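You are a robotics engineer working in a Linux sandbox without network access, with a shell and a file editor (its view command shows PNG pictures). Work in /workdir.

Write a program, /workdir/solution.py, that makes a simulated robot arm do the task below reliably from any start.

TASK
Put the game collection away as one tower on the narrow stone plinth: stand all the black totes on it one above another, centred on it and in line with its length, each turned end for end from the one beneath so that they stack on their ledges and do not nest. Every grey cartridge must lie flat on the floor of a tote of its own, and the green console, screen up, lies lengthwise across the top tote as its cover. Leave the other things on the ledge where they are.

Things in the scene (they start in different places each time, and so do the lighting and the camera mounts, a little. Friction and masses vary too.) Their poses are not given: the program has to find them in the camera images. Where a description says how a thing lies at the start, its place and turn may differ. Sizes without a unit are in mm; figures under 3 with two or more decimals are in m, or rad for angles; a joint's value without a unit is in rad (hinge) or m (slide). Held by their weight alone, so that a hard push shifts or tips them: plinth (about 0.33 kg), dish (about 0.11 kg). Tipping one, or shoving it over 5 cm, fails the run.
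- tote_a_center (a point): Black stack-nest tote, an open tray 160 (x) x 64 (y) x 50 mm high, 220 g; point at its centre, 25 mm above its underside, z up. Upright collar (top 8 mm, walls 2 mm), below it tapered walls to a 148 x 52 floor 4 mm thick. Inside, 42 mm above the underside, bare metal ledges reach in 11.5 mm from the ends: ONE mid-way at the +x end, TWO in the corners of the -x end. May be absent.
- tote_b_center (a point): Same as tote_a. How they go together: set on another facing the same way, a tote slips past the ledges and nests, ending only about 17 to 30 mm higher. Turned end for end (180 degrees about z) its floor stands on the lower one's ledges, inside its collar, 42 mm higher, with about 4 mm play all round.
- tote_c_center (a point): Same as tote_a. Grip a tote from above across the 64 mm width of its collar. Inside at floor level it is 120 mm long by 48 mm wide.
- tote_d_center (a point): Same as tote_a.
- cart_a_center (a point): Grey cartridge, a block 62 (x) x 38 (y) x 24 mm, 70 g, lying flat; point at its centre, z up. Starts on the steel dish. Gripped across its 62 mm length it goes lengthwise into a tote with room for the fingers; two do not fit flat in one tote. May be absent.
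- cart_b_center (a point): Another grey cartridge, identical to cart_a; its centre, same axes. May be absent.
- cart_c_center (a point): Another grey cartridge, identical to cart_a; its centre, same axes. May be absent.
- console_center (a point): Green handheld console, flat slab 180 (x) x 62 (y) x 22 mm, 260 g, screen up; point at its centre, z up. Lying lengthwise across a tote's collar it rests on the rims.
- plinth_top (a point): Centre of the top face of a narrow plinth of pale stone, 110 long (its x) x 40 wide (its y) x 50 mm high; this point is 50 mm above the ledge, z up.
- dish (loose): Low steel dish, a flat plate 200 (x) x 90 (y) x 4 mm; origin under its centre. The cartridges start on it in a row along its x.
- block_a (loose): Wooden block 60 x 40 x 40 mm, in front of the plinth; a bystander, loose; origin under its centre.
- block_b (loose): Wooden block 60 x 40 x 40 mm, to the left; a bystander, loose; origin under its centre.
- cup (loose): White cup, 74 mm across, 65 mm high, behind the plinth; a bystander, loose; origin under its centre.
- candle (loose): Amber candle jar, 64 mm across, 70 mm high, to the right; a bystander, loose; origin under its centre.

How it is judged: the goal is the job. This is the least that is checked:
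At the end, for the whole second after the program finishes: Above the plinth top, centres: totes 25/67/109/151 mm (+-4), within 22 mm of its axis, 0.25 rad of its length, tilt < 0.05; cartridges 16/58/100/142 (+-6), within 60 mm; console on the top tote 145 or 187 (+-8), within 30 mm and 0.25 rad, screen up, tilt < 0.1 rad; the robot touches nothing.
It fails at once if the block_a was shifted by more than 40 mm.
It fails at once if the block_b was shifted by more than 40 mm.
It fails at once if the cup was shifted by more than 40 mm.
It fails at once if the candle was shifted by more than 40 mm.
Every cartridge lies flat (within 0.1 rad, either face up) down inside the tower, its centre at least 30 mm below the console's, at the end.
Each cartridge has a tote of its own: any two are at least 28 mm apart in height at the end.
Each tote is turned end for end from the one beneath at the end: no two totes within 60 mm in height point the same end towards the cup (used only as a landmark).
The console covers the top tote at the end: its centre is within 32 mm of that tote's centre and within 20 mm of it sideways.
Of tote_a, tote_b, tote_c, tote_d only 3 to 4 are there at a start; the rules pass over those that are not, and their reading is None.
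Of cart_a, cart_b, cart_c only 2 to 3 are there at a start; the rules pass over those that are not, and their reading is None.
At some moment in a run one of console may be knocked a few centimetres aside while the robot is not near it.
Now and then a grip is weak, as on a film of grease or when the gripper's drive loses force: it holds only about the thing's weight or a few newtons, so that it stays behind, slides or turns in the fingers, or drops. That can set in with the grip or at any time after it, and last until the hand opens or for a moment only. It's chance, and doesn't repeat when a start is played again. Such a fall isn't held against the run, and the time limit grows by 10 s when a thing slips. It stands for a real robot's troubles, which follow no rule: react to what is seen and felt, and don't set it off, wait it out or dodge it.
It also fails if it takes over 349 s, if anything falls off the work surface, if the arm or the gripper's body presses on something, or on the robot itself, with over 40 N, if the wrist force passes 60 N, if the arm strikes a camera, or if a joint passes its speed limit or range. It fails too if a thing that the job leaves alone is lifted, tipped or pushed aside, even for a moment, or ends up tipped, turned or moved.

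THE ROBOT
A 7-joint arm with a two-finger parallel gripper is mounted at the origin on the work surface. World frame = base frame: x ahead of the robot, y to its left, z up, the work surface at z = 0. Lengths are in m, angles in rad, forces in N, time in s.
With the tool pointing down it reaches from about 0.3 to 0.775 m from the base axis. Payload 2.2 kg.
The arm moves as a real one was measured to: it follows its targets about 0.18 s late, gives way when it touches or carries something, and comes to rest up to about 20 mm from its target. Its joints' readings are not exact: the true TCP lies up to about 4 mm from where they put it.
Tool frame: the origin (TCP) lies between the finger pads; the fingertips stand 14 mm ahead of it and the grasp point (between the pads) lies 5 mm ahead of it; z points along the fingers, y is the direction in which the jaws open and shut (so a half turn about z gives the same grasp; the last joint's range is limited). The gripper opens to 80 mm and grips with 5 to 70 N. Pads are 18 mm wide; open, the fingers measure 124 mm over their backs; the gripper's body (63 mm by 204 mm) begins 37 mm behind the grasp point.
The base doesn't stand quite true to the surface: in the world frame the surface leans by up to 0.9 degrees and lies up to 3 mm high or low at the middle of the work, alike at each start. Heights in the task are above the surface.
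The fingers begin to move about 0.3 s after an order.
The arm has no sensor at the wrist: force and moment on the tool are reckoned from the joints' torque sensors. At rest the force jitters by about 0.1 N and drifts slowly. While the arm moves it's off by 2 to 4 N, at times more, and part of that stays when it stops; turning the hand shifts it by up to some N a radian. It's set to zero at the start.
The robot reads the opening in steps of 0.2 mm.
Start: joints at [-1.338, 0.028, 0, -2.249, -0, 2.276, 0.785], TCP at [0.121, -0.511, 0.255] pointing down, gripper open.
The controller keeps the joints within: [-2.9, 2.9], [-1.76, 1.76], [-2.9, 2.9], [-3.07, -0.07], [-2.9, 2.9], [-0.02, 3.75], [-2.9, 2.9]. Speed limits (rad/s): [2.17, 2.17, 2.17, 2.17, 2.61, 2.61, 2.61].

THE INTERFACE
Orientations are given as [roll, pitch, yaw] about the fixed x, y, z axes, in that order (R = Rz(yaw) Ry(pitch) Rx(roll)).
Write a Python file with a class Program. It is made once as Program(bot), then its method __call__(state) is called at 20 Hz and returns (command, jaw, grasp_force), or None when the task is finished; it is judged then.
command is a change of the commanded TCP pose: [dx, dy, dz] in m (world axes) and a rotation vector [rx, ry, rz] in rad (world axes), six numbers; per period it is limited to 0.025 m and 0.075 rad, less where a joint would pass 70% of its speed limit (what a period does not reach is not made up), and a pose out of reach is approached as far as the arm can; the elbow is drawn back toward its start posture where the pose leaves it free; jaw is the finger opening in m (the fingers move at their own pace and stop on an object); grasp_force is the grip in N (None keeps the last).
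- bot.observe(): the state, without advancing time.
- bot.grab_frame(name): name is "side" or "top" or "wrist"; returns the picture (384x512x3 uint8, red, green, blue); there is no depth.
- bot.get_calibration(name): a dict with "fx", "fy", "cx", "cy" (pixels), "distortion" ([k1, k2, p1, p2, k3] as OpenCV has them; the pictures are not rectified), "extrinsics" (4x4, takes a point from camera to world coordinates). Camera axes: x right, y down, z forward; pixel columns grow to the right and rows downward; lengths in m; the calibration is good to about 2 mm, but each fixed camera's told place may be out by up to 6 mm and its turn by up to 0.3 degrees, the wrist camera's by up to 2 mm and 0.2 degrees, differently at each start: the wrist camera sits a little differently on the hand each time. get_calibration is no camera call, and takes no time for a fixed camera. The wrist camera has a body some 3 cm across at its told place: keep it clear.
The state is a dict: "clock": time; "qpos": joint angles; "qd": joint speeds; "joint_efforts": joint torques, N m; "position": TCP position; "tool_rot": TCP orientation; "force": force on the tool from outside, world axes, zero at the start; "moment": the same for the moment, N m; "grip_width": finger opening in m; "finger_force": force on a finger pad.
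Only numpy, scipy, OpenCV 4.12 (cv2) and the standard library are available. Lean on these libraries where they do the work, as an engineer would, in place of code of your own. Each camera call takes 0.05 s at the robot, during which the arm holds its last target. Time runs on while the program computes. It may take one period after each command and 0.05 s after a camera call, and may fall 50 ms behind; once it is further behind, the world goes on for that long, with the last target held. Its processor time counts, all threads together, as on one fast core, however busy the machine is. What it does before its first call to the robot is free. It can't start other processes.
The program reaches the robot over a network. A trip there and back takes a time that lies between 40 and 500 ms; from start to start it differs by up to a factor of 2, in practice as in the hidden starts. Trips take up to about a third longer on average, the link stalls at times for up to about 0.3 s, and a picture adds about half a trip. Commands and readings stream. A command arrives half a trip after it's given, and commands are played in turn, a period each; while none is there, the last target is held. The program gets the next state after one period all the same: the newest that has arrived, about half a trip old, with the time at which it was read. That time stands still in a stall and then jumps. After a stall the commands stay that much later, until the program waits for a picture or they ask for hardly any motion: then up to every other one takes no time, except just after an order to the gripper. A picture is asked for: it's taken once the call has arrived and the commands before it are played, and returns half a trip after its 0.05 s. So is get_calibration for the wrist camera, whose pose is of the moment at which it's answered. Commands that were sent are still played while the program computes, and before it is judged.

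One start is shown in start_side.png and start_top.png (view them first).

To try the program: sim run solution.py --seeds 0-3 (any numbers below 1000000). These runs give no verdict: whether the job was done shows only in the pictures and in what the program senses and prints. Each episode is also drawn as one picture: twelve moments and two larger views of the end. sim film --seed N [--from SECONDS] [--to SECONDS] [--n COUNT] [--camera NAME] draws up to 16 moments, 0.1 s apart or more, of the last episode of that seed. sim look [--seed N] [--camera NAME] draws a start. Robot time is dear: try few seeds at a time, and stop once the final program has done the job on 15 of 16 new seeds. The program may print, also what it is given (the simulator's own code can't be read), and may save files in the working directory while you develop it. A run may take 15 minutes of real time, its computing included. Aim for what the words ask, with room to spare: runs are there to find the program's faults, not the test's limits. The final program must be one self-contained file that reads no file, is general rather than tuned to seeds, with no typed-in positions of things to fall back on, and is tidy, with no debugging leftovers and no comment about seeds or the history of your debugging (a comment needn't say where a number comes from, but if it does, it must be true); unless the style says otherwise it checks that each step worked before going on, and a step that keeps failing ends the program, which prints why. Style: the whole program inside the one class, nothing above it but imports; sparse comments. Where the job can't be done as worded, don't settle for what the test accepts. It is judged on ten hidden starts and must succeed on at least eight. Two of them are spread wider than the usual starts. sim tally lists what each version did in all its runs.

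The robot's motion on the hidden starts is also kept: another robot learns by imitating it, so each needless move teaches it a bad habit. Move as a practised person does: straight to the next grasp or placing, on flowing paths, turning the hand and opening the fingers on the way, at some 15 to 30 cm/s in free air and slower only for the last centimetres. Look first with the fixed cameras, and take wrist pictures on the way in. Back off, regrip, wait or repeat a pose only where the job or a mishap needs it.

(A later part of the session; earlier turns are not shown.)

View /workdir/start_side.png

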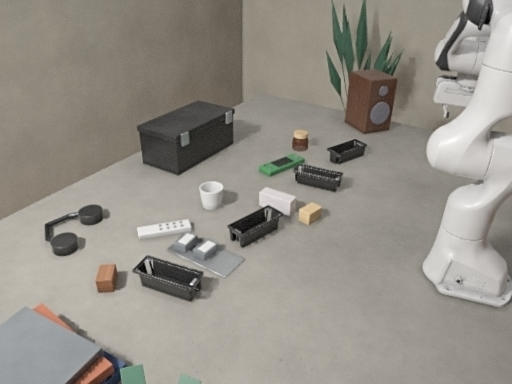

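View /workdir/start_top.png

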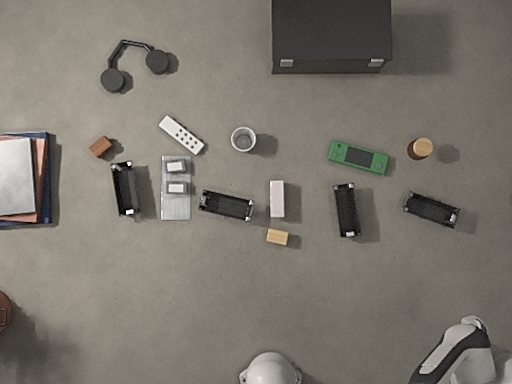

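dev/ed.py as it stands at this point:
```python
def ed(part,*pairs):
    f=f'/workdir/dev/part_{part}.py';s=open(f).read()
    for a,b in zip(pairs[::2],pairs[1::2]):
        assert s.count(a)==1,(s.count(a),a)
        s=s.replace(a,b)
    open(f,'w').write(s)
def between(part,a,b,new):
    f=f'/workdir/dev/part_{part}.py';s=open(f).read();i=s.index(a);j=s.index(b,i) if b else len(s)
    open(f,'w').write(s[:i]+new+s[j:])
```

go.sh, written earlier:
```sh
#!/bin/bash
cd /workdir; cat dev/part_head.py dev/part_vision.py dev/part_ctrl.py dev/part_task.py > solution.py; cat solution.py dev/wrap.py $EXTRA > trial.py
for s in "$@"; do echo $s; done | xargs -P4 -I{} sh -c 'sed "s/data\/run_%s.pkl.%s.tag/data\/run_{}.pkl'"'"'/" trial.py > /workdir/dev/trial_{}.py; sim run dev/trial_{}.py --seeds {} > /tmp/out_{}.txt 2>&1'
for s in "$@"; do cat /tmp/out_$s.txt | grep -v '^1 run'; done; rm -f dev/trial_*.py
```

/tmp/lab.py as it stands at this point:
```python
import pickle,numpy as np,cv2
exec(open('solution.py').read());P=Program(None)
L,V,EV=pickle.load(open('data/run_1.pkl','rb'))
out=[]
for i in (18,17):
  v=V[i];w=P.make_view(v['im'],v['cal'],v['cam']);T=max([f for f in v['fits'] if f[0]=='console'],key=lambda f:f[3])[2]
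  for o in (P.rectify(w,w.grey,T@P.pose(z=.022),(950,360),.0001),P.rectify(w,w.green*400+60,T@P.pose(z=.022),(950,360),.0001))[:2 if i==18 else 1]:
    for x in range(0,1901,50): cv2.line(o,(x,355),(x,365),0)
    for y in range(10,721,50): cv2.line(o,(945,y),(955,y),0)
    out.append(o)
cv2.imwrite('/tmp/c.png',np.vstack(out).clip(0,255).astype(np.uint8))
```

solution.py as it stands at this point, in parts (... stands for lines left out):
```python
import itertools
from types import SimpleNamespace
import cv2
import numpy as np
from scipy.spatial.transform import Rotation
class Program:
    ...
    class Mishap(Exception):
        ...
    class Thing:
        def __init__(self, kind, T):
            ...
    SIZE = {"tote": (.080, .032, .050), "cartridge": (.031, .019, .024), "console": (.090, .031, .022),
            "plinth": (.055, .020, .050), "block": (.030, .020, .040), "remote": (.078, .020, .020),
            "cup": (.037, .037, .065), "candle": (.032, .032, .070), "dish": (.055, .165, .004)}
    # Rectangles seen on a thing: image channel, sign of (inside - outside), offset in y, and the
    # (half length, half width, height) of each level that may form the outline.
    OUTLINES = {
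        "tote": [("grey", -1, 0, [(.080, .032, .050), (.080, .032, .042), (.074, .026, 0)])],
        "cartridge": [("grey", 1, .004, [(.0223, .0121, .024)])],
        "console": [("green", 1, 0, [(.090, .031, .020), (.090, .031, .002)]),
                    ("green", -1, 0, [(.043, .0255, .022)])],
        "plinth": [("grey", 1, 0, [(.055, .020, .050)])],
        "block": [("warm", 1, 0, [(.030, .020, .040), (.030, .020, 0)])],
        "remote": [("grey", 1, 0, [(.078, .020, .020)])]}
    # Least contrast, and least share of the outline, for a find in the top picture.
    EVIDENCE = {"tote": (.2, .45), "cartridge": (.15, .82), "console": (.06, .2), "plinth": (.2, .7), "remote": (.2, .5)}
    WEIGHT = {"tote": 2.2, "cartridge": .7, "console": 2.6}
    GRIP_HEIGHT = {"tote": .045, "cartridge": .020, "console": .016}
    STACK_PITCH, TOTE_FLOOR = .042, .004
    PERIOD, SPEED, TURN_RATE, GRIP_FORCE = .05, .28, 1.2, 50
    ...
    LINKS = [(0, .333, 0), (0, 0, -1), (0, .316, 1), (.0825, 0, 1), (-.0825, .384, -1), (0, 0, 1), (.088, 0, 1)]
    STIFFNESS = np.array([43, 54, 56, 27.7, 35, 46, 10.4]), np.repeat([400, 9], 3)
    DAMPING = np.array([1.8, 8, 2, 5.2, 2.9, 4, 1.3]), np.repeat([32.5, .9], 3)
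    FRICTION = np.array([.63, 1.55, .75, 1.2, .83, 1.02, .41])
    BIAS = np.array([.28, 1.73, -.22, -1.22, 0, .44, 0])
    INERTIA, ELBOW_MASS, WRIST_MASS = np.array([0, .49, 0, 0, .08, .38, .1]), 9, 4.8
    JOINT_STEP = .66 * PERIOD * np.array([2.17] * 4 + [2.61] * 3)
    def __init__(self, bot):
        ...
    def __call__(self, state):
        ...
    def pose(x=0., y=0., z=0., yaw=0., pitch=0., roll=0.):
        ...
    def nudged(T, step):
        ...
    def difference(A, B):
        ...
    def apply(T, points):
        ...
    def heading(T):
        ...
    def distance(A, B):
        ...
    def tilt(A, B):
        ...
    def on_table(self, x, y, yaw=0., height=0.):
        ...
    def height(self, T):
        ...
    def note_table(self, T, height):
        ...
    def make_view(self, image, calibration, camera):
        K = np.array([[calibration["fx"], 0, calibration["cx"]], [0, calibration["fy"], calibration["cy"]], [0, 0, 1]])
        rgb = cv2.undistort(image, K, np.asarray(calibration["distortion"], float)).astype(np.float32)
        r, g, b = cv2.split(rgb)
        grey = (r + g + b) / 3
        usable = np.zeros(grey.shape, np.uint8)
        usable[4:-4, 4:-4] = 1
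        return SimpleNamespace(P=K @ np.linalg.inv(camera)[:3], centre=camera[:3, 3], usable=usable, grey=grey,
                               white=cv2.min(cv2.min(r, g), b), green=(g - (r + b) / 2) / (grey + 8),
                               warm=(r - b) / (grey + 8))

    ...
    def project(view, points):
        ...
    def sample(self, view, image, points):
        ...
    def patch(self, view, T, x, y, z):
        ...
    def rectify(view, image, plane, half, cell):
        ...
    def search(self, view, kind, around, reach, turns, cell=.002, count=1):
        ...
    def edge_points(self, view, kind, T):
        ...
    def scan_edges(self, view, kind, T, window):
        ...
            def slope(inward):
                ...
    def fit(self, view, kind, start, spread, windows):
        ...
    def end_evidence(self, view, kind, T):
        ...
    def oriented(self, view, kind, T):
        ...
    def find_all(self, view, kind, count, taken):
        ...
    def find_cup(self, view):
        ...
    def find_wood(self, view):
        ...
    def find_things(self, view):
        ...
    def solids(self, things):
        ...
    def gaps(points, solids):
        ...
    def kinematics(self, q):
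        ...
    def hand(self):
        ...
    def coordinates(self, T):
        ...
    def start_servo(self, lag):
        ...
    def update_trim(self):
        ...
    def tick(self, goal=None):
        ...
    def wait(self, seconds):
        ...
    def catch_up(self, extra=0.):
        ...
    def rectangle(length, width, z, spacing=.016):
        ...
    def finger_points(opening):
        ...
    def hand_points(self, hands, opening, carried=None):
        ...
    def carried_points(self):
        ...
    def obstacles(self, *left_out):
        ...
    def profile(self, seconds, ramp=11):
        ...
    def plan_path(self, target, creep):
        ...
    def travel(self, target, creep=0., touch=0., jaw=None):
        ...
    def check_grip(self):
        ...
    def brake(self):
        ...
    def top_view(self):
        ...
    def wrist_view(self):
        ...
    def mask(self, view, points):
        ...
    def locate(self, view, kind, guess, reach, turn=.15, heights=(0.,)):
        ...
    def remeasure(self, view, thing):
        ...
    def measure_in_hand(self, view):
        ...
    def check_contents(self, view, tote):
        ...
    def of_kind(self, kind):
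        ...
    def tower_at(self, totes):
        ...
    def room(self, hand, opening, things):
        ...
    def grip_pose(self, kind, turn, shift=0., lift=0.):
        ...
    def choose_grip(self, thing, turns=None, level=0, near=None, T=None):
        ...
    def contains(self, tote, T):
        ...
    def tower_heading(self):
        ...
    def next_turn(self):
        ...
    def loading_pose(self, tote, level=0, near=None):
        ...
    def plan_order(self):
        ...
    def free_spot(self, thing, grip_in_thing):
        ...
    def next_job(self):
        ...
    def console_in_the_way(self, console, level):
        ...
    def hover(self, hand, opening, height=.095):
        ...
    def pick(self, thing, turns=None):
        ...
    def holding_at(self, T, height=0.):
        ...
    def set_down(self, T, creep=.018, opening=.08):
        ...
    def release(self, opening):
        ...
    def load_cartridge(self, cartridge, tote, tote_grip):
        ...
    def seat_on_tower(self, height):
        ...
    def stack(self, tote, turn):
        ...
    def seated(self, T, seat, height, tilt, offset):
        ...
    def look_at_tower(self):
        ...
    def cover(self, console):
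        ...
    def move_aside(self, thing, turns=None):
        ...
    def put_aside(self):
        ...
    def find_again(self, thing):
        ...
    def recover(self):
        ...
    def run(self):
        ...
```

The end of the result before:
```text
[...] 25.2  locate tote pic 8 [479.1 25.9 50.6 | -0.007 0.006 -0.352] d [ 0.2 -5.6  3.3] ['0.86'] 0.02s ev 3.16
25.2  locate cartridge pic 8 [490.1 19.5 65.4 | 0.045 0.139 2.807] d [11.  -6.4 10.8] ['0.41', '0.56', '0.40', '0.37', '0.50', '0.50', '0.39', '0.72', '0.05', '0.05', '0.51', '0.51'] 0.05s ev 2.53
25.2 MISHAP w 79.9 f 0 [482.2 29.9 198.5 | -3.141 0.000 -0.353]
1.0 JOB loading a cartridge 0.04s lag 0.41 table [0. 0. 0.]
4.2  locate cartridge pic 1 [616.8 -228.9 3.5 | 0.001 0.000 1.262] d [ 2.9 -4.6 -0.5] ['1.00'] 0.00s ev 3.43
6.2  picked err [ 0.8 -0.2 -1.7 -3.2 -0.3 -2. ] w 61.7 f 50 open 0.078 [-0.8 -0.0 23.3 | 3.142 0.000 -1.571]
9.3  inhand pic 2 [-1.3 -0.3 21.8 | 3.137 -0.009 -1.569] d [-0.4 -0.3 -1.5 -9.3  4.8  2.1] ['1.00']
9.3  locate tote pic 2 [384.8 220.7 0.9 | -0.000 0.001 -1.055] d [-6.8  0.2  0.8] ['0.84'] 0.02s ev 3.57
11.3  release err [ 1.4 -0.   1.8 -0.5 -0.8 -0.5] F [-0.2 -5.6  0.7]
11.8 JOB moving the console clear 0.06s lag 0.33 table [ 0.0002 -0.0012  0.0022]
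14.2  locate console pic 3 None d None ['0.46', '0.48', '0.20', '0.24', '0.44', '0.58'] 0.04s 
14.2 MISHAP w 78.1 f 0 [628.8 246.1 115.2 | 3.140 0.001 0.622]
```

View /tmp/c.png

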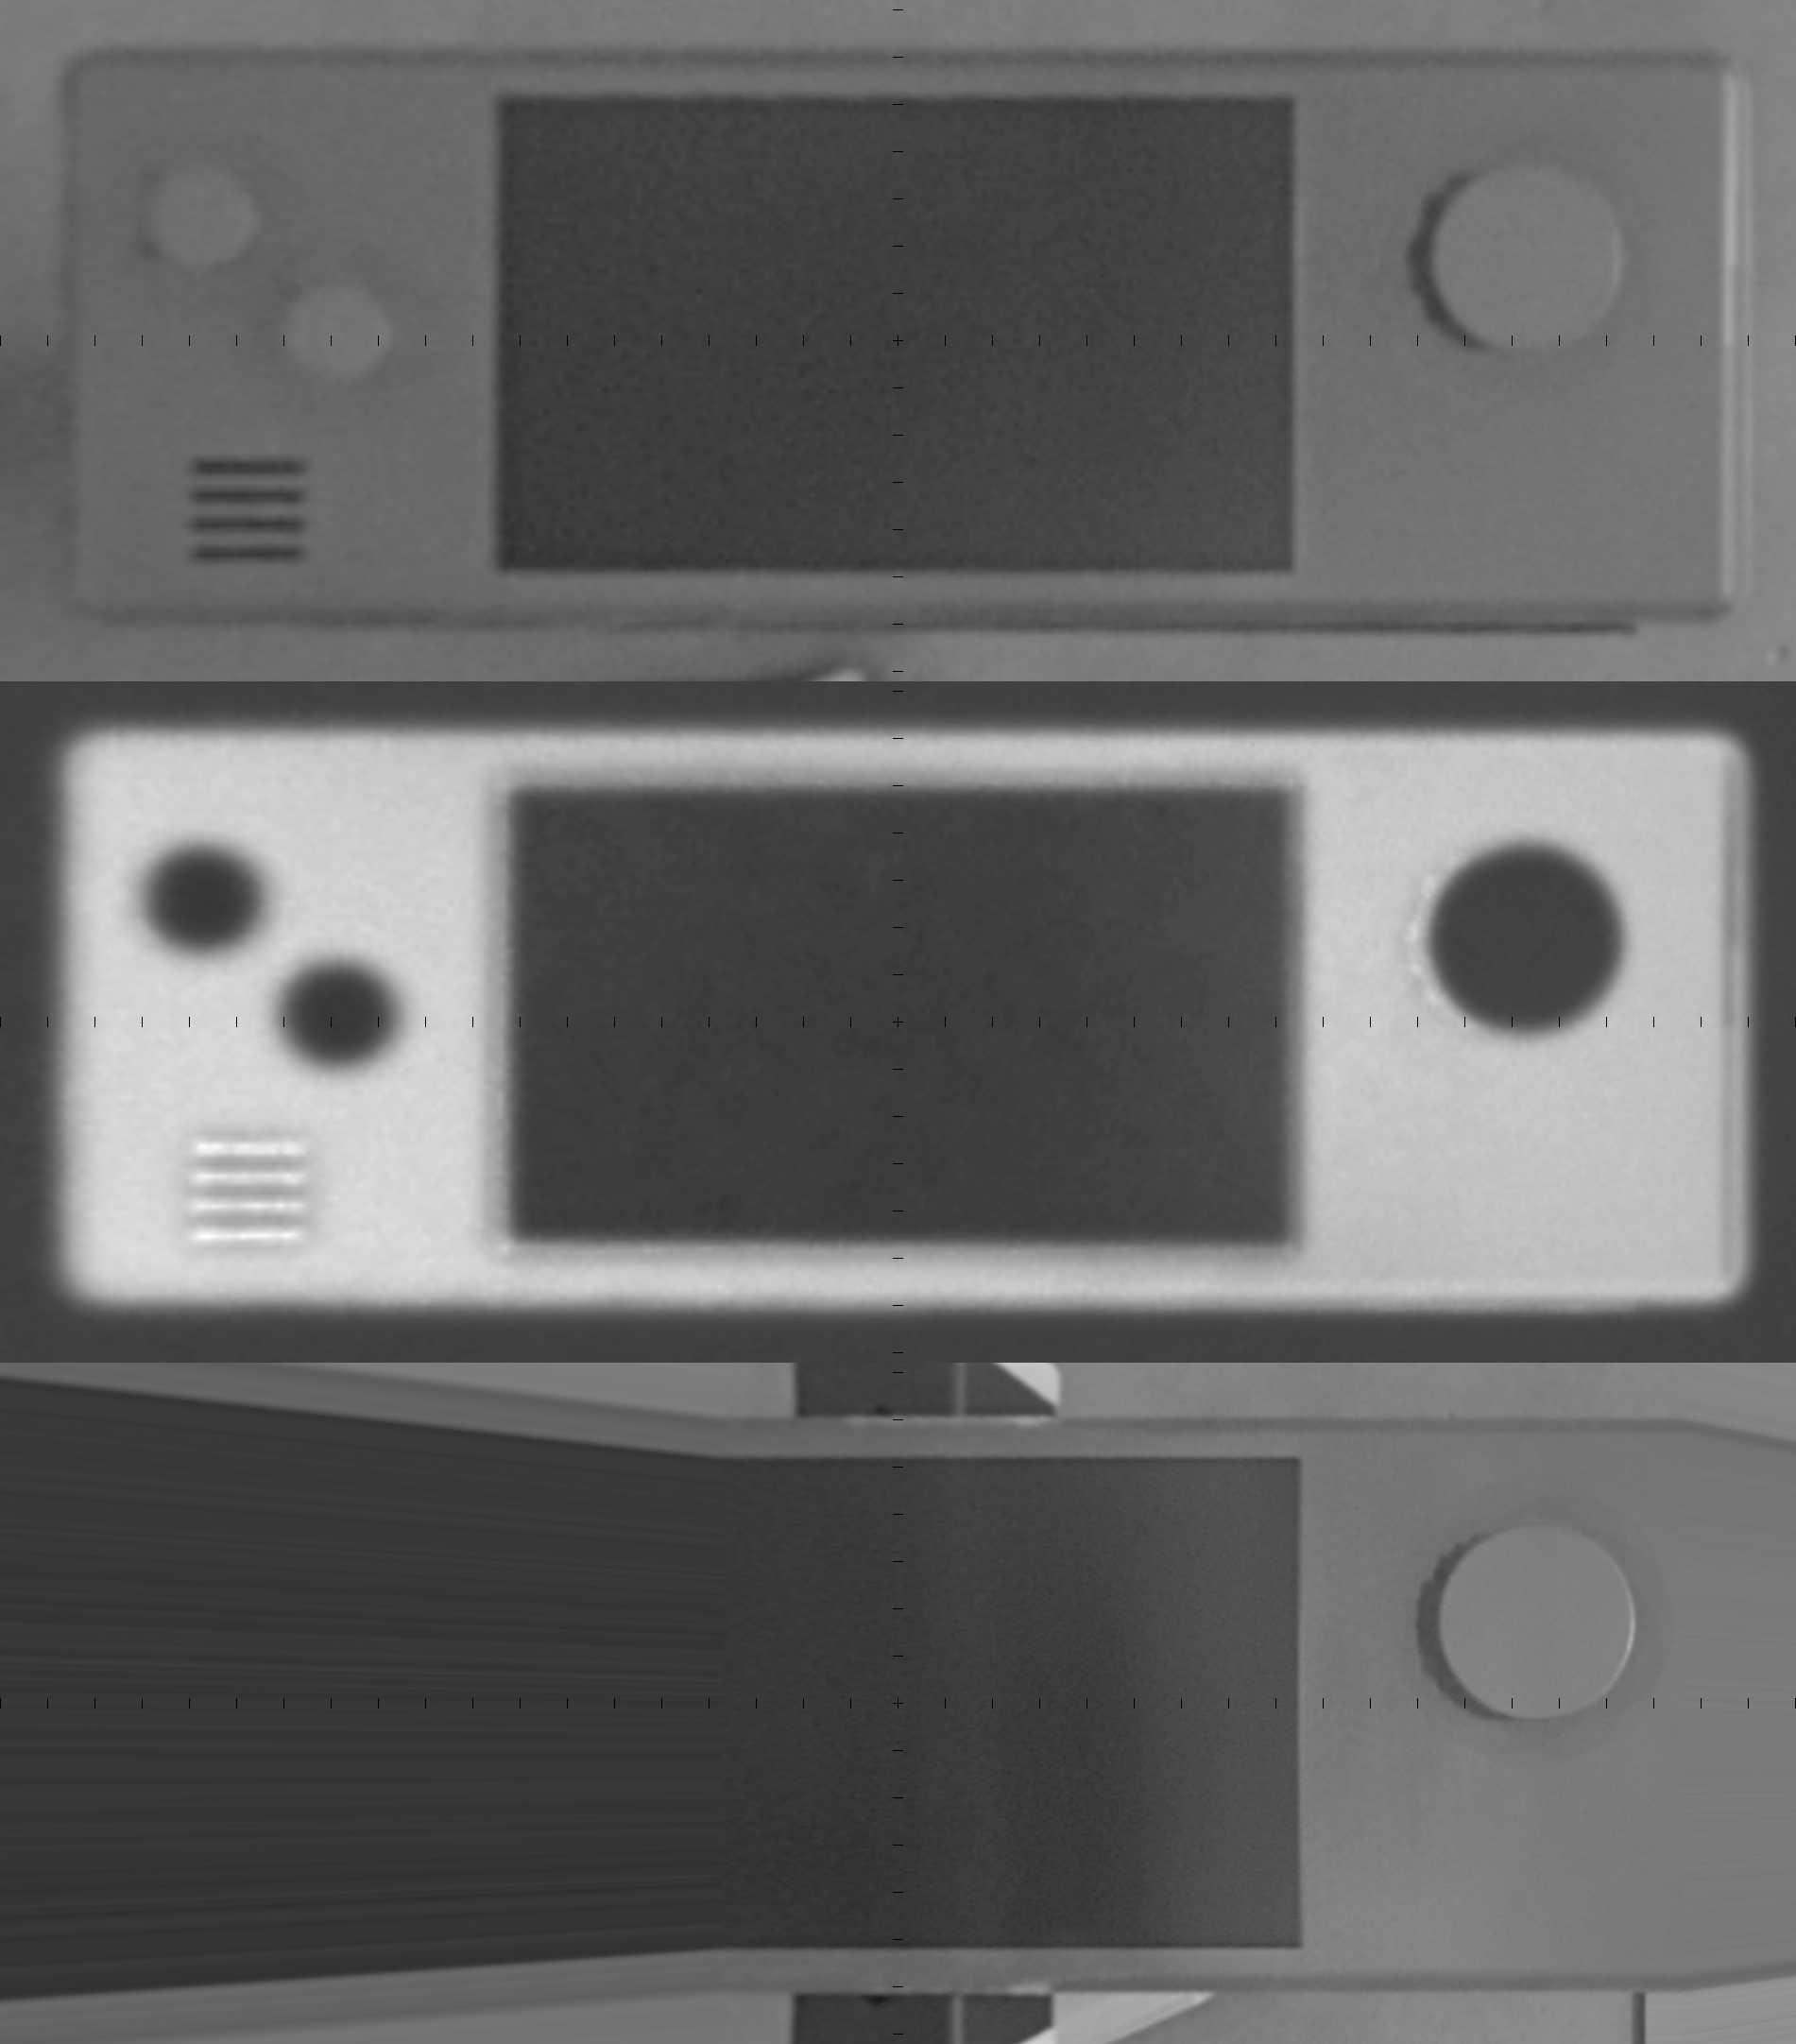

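```bash
cd /workdir; python3 dev/show.py 2 >/dev/null; python3 - <<'E'
import pickle,numpy as np,cv2
exec(open('solution.py').read());P=Program(None)
L,V,EV=pickle.load(open('data/run_2.pkl','rb'));o=[]
for i in (3,4,5,6,7,8):
  v=V[i];w=P.make_view(v['im'],v['cal'],v['cam']);T=max([f for f in v['fits'] if f[0]=='tote'],key=lambda f:f[3])[2]
  im=cv2.resize((255*(w.grey/255)**.7).astype(np.uint8),None,fx=2,fy=2,interpolation=cv2.INTER_CUBIC);im=cv2.cvtColor(im,cv2.COLOR_GRAY2BGR)
  for run in P.project(w,P.apply(T,P.edge_points(w,'tote',T)[0])):
    for p in run: 
      if abs(p).max()<2000: cv2.circle(im,tuple(np.round(p*2+.5).astype(int)),1,(0,0,255),-1)
  o.append(im[:,230:900])
cv2.imwrite('/tmp/c.png',np.vstack([np.hstack(o[:3]),np.hstack(o[3:])]))
E
```

View /tmp/c.png

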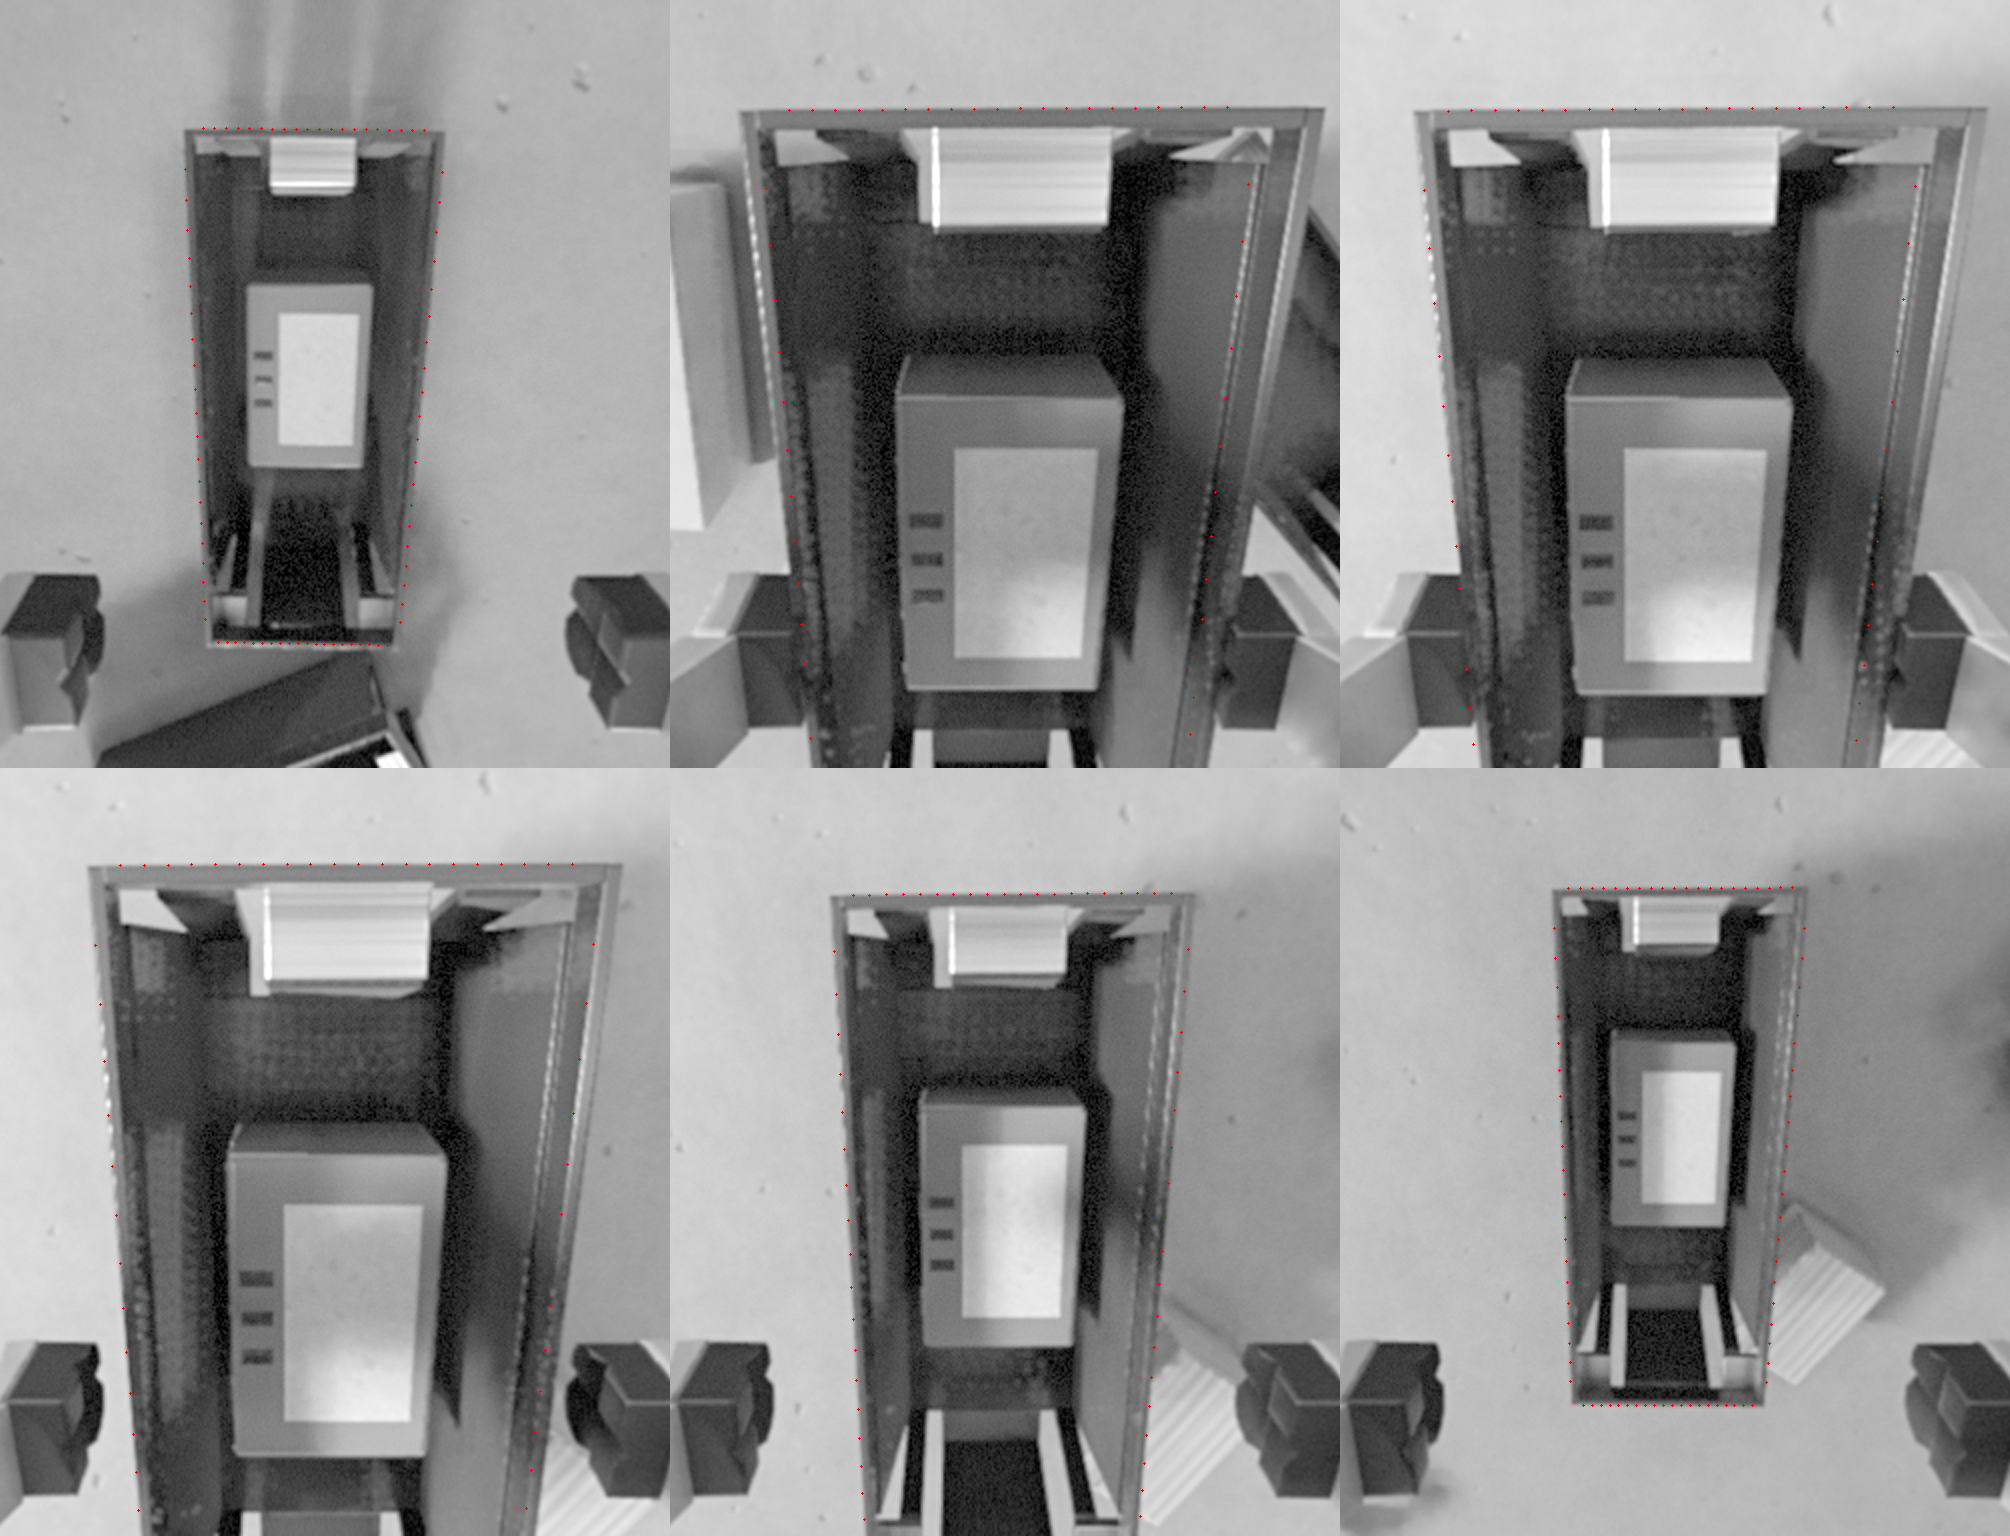

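```bash
cd /workdir; python3 - <<'E'
import pickle,numpy as np,cv2
np.set_printoptions(precision=1,suppress=True,linewidth=200)
exec(open('solution.py').read());P=Program(None)
for seed,ids in ((2,(5,6,7,8)),(1,(5,10,15))):
 L,V,EV=pickle.load(open(f'data/run_{seed}.pkl','rb'))
 for i in ids:
  t=V[i]['t'];print('pic',i,t)
  k=max(j for j,l in enumerate(L) if l[0]['clock']<t-.1)
  for s in [l[0] for l in L[k-2:k+1]]+[V[i]['state']]+[l[0] for l in L[k+2:k+4]]:
    print('  %.2f'%s['clock'],s['position']*1e3,(np.array(s['tool_rot'])%(2*np.pi)-[np.pi,0,0]+1)%(2*np.pi)*1e3-1e3,s['qpos']*1e3,s['qd']*1e3)
E
```

```text
pic 5 20.2083
  19.71 [480.5  29.1 104.2] [  -9.7  -64.2 -340.9] [  -95.6   229.8   141.4 -2495.2  -181.5  2773.3  1335.6] [ 43.2  -1.5 -36.5  15.6  -0.5   1.    2.3]
  19.77 [480.9  29.2 104.4] [  -9.9  -64.9 -340.5] [  -93.3   229.8   139.4 -2494.6  -181.5  2773.3  1335.6] [ 23.8   2.6 -23.5   7.    0.4   2.3   1. ]
  19.83 [480.9  29.2 104.4] [ -10.1  -65.  -340.4] [  -92.    229.8   138.2 -2494.5  -181.5  2773.3  1335.6] [ 17.5  -2.5 -17.7   0.5   1.    0.7   3.2]
  20.21 [480.9  29.  104.3] [ -10.4  -64.9 -343.1] [  -84.6   229.8   131.1 -2494.4  -178.   2773.3  1335.6] [ 38.2  -0.3 -37.3   0.8  19.1  -1.1  -1.4]
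  20.33 [480.9  29.  104.2] [ -10.5  -64.9 -343.9] [  -81.4   229.8   128.1 -2494.4  -176.8  2773.4  1335.6] [ 13.9   0.3 -12.5   1.    5.5   1.   -0.9]
  20.38 [480.9  29.  104.2] [ -10.6  -65.  -344. ] [  -80.9   229.8   127.6 -2494.4  -176.7  2773.4  1335.6] [ 6.2 -0.5 -4.6  0.3  2.7 -1.4  2.7]
pic 6 22.1667
  21.77 [481.4  28.5 103.9] [ -10.3  -66.9 -346.9] [  -28.    229.8    78.  -2494.9  -149.4  2778.2  1318.3] [ 36.1   1.3 -30.1  -5.1  19.3   5.7 -13.8]
  21.83 [481.2  28.5 103.8] [ -10.2  -66.9 -347. ] [  -25.7   229.8    75.8 -2495.3  -148.1  2778.7  1317.4] [ 33.3  -1.3 -33.2  -7.   20.6   7.  -14. ]
  21.88 [481.1  28.5 103.7] [ -10.2  -66.8 -347. ] [  -24.    229.8    74.2 -2495.7  -147.1  2779.1  1316.7] [ 32.2   1.5 -31.6  -7.5  18.5   8.  -14.2]
  22.17 [480.6  28.5 103.3] [ -10.1  -66.6 -347. ] [  -14.9   229.8    65.8 -2497.4  -142.   2781.   1313.1] [ 25.2  -1.2 -23.6  -2.   13.1   3.5  -9.4]
  22.27 [480.5  28.5 103.3] [ -10.2  -66.6 -346.9] [  -13.2   229.8    64.4 -2497.5  -141.3  2781.1  1312.6] [10.4 -1.1 -9.8  1.1  4.   0.  -2.7]
  22.29 [480.5  28.5 103.3] [ -10.2  -66.6 -346.9] [  -13.    229.8    64.2 -2497.5  -141.3  2781.1  1312.5] [ 6.1 -0.6 -5.4  0.3  1.5 -0.2 -0.7]
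pic 7 23.925
  23.52 [481.5  29.7 141. ] [ -13.   -67.9 -350.6] [    9.2   130.7    52.8 -2498.2  -104.2  2683.7  1290. ] [ 18.6   1.5 -19.1   1.7   1.9   1.3  -2.5]
  23.56 [481.5  29.7 141. ] [ -13.   -67.9 -350.6] [   10.    130.7    52.  -2498.2  -104.   2683.7  1289.9] [ 20.6  -2.8 -17.1  -0.1   4.3   0.9  -2.2]
  23.62 [481.5  29.8 141. ] [ -13.   -67.9 -350.6] [   11.1   130.7    51.  -2498.2  -103.7  2683.7  1289.7] [ 19.9   1.5 -17.5   0.3   3.8   0.8  -3.5]
  23.93 [481.5  30.  141. ] [ -12.9  -67.7 -350.9] [   16.6   130.7    46.2 -2498.3  -102.   2683.7  1289.2] [ 10.4  -0.4 -11.1  -1.6   4.4   0.1  -2.3]
  24.01 [481.4  30.  141. ] [ -12.9  -67.7 -350.9] [   17.3   130.7    45.6 -2498.4  -101.8  2683.7  1289.1] [ 5.4  0.7 -3.6 -1.4  1.9 -0.1  0.7]
  24.07 [481.4  30.  140.9] [ -13.   -67.7 -350.9] [   17.4   130.7    45.4 -2498.4  -101.8  2683.7  1289.1] [ 2.3  0.1 -0.9  0.   0.9  0.2 -0.8]
pic 8 25.2417
  24.82 [483.   30.1 198.4] [   2.    -3.2 -347.7] [   18.7    15.6    43.3 -2437.2    -0.2  2456.5  1195.3] [ -1.6 -49.7  -3.2   2.7   0.1 -57.9  19.9]
  24.86 [482.9  30.  198.8] [   1.8   -3.  -348.7] [   18.7    14.6    43.2 -2437.2    -0.2  2455.2  1196.2] [-0.6  0.2 -2.9 -1.   0.4 -9.8 24.1]
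  24.93 [482.7  30.  198.7] [   1.5   -2.1 -350.3] [   18.7    14.6    43.2 -2437.2    -0.2  2454.2  1197.8] [-0.3  1.8  0.6  1.2 -0.3 -5.5 22.9]
  25.24 [482.2  29.9 198.5] [   0.4    0.2 -353.2] [   18.7    14.5    43.2 -2437.2    -0.2  2451.6  1200.7] [ 0.1  2.8 -0.9 -0.1 -2.3 -5.   2.5]
  25.43 [482.1  29.9 198.5] [   0.3    0.5 -353.3] [   18.7    14.5    43.2 -2437.2    -0.2  2451.3  1200.8] [ 1.4  2.  -0.9  1.4  0.   0.8  1.1]
  25.48 [482.1  29.9 198.5] [   0.3    0.5 -353.3] [   18.7    14.5    43.2 -2437.2    -0.2  2451.3  1200.8] [-0.7 -0.2 -1.5  1.4 -1.5 -0.3  0.1]
pic 5 24.0333
  23.51 [493.6 -34.5 188.6] [  0.5  -1.8 336.8] [   62.7    65.   -132.1 -2404.4    15.6  2470.3   367.3] [ -33.  -233.    35.8   49.4  -56.4 -276.4   26.1]
  23.58 [493.6 -34.2 194.7] [  0.6  -1.7 337.9] [   60.1    52.4  -129.2 -2401.1    12.6  2454.4   368.9] [ -37.2 -106.6   37.7   36.6  -26.2 -147.3   12.7]
  23.63 [493.7 -34.1 196.6] [  0.7  -1.4 338.5] [   58.3    48.8  -127.2 -2399.5    11.5  2448.8   369.3] [-35.3 -39.6  41.6  26.4 -15.5 -77.    7.3]
  24.03 [493.9 -34.2 197.7] [  1.1   1.2 338.9] [   44.1    47.9  -113.1 -2396.3     9.3  2442.4   370.5] [-22.8   0.5  20.8   8.   -5.9 -13.6   5.1]
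  24.15 [494.  -34.3 197.9] [  1.2   1.5 338.6] [   42.5    47.9  -111.7 -2395.6     9.   2441.3   370.8] [-7.  -0.3  7.2  5.  -1.3 -4.6  1.9]
  24.20 [494.  -34.3 197.9] [  1.2   1.5 338.5] [   42.3    47.9  -111.5 -2395.5     9.   2441.2   370.8] [-5.  -0.9  5.7  2.9 -1.3 -3.6  1.2]
pic 10 45.0333
  44.47 [489.3 -37.  224.6] [  0.2  -4.6 328.6] [   17.1   -17.9   -93.  -2396.6     0.4  2382.9   380.5] [ -17.7 -245.    40.4   94.6  -20.4 -339.7   15.1]
  44.50 [489.3 -36.7 228.5] [  0.4  -4.7 329.2] [   16.5   -25.1   -91.7 -2393.5    -0.2  2372.7   381. ] [ -17.9 -187.4   38.2   87.3  -14.6 -274.5   10. ]
  44.58 [489.5 -35.9 234.5] [  0.8  -4.3 330.5] [   14.9   -35.    -88.7 -2387.3    -0.9  2356.1   381.8] [ -20.7  -55.3   33.6   62.8   -4.8 -130.3    2.4]
  45.03 [490.2 -36.  236.9] [  1.9   1.6 330.6] [    4.4   -34.9   -78.  -2378.3    -2.2  2341.3   382.8] [-15.5  12.7   9.8  20.9  -1.6 -15.4  -0.3]
  45.14 [490.6 -36.2 236.8] [  2.    2.2 330.4] [    3.5   -33.5   -77.4 -2376.7    -2.2  2340.5   382.8] [-4.9 12.6  5.2  9.6  2.7 -4.1 -0.7]
  45.18 [490.6 -36.3 236.7] [  2.1   2.3 330.3] [    3.4   -33.1   -77.3 -2376.4    -2.2  2340.4   382.8] [-3.   7.4  2.2  5.3 -0.  -2.   1.1]
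pic 15 67.2583
  66.71 [494.2 -39.4 270.4] [ -1.4  -1.8 326.5] [ -134.8   -78.5    54.9 -2333.      4.8  2256.8   375.8] [  15.7 -170.9  -21.5  146.7   18.3 -326.2  -15.9]
  66.78 [494.3 -39.5 276.8] [ -0.8  -1.4 326.4] [ -133.8   -86.8    53.6 -2324.4     5.6  2239.3   375. ] [  11.7  -82.   -17.8  109.3    5.4 -201.6  -10. ]
  66.85 [494.9 -39.7 280.3] [ -0.5  -0.9 326.2] [ -132.9   -89.9    52.2 -2317.7     5.7  2229.    374.7] [ 12.6  -3.5 -18.7  68.2  -2.2 -81.6  -0.2]
  67.26 [495.  -39.7 281.6] [  1.1   1.7 327.5] [ -127.8   -89.9    47.1 -2313.4     5.8  2221.6   373.6] [  8.4  -0.8  -5.3   7.1   1.6 -14.5  -2.3]
  67.35 [495.  -39.6 281.8] [  1.3   2.  327.7] [ -127.3   -89.9    46.8 -2313.      5.8  2220.9   373.5] [ 4.1  1.2 -2.4  3.9  1.2 -3.3  0.4]
  67.40 [495.  -39.6 281.8] [  1.3   2.  327.8] [ -127.2   -89.9    46.8 -2312.9     5.7  2220.8   373.5] [ 1.9  0.6  0.   0.7  0.3 -2.3 -0.1]
```

```bash
cd /workdir/dev; python3 - <<'E'
from ed import *
ed('head','''[("green", 1, 0, [(.090, .031, .020), (.090, .031, .002)]),
                    ("green", -1, 0, [(.043, .0255, .022)])]''','''[("green", 1, 0, [(.0897, .0307, .020), (.0897, .0307, .002)]),
                    ("grey", -1, 0, [(.042, .025, .022)])]''')
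ed('vision','''        usable = np.zeros''','''        level = cv2.blur(grey, (41, 41)) + 8
        usable = np.zeros''','green=(g - (r + b) / 2) / (grey + 8)','green=(g - (r + b) / 2) / level')
E
cat > extra_geo.py <<'E'
Mid=Program
class Program(Mid):
    def next_job(s): return 'x',s.geo()
    def geo(s):
        c=s.of_kind('cartridge')[0]; g=s.choose_grip(c)
        yield from s.travel(s.hover(c.T@g.G,.08)); v=yield from s.wrist_view(); s.remeasure(v,c)
        b=s.coordinates(c.T@g.G)
        for d in ([0,0,.1],[0,0,.05],[0,0,.025],[0,0,.1],[0,0,.2],[0,.03,.1],[0,0,.1],[0,-.03,.1],[0,0,.1],[.02,0,.1],[0,0,.1],[0,0,.1,0,.07],[0,0,.1,0,-.07],[0,0,.1,0,0,.07],[0,0,.1,0,0,-.07],[0,0,.1,.3],[0,0,.1,-.3],[0,0,.1]):
            yield from s.travel(s.pose(*(b+np.r_[d,np.zeros(6-len(d))]))); yield from s.catch_up(.1)
            v=yield from s.wrist_view(); T,a=s.fit(v,'cartridge',c.T,(.01,.01,.01,.001,.001,.1),(8,5,3,2)); s.say(d,np.round(s.difference(T,c.T)[[0,1,2,5]]*1e3,1),'%.2f'%a,np.round(s.state['qpos'],3))
        raise s.Mishap('done')
E
cd ..; EXTRA=dev/extra_geo.py dev/go.sh 2; python3 dev/show.py 2
```

```text
seed 2: ran (33.72 s, 0.41 s of it while the program computed)
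  peaks (forces smoothed over 0.04 s; joint_speed as a share of its limit): {'wrist_N': 1.65, 'joint_speed': 0.42}
  printed:
    While x: done.
seed 2 drawn, picture: /workdir/pics/film_74_2.png
3.8  locate cartridge pic 1 [592.2 -272.3 3.8 | 0.003 -0.000 2.079] d [-8.2 -3.4 -0.2] ['1.00'] 0.00s ev 2.96
5.4 [0, 0, 0.1] [ 0.7  0.5  1.5 -0.4] 1.00 [-0.571  0.572  0.152 -1.811 -0.121  2.372 -0.078]
7.0 [0, 0, 0.05] [ 0.8  1.7  2.  -1.4] 1.00 [-0.508  0.663  0.083 -1.802 -0.085  2.46  -0.1  ]
8.6 [0, 0, 0.025] [0.9 2.2 2.3 5.4] 0.96 [-0.48   0.715  0.052 -1.787 -0.062  2.5   -0.115]
10.4 [0, 0, 0.1] [ 0.8  0.3  1.8 -3. ] 1.00 [-0.469  0.567  0.041 -1.813 -0.035  2.378 -0.132]
12.2 [0, 0, 0.2] [-0.3 -2.4  2.3 -4.2] 1.00 [-0.46   0.416  0.033 -1.77  -0.019  2.181 -0.142]
14.1 [0, 0.03, 0.1] [-0.   0.4  2.6 -2.3] 1.00 [-0.401  0.537  0.012 -1.865 -0.01   2.4   -0.1  ]
15.6 [0, 0, 0.1] [ 0.2  0.4  1.5 -1.2] 1.00 [-0.438  0.568  0.007 -1.812 -0.01   2.377 -0.146]
17.2 [0, -0.03, 0.1] [ 1.1  0.5  1.2 -2.5] 1.00 [-0.476  0.603  0.005 -1.751 -0.007  2.352 -0.19 ]
18.7 [0, 0, 0.1] [ 0.5  0.8  2.  -0.9] 1.00 [-0.436  0.567  0.005 -1.811 -0.007  2.377 -0.15 ]
20.3 [0.02, 0, 0.1] [ 0.3  1.5  1.3 -1.4] 1.00 [-0.421  0.615  0.005 -1.728 -0.006  2.342 -0.138]
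21.8 [0, 0, 0.1] [ 0.   0.2  1.9 -1.2] 1.00 [-0.434  0.568  0.003 -1.81  -0.006  2.377 -0.149]
23.0 [0, 0, 0.1, 0, 0.07] [ 0.2 -1.7  1.7 -6.4] 1.00 [-0.387  0.587 -0.039 -1.77  -0.053  2.316 -0.103]
24.3 [0, 0, 0.1, 0, -0.07] [ 1.5  3.3  1.6 -0.6] 1.00 [-0.465  0.55   0.031 -1.85   0.064  2.433 -0.206]
25.7 [0, 0, 0.1, 0, 0, 0.07] [-0.5 -0.5  1.3  1.1] 1.00 [-0.451  0.595  0.014 -1.757  0.039  2.299 -0.189]
27.1 [0, 0, 0.1, 0, 0, -0.07] [ 0.5 -1.   2.3 -2.7] 1.00 [-0.395  0.542 -0.03  -1.865 -0.049  2.455 -0.108]
28.6 [0, 0, 0.1, 0.3] [1.  0.1 1.9 4.3] 1.00 [-0.472  0.57   0.046 -1.812 -0.036  2.383 -0.43 ]
30.3 [0, 0, 0.1, -0.3] [ 0.2  1.   1.5 -6.7] 1.00 [-0.382  0.567 -0.055 -1.813  0.038  2.375  0.124]
31.9 [0, 0, 0.1] [-0.2 -0.6  1.7 -2.3] 1.00 [-0.428  0.567 -0.003 -1.81  -0.     2.377 -0.153]
31.9 MISHAP w 79.9 f 0 [592.7 -272.7 129.2 | 3.141 0.002 0.508]
```

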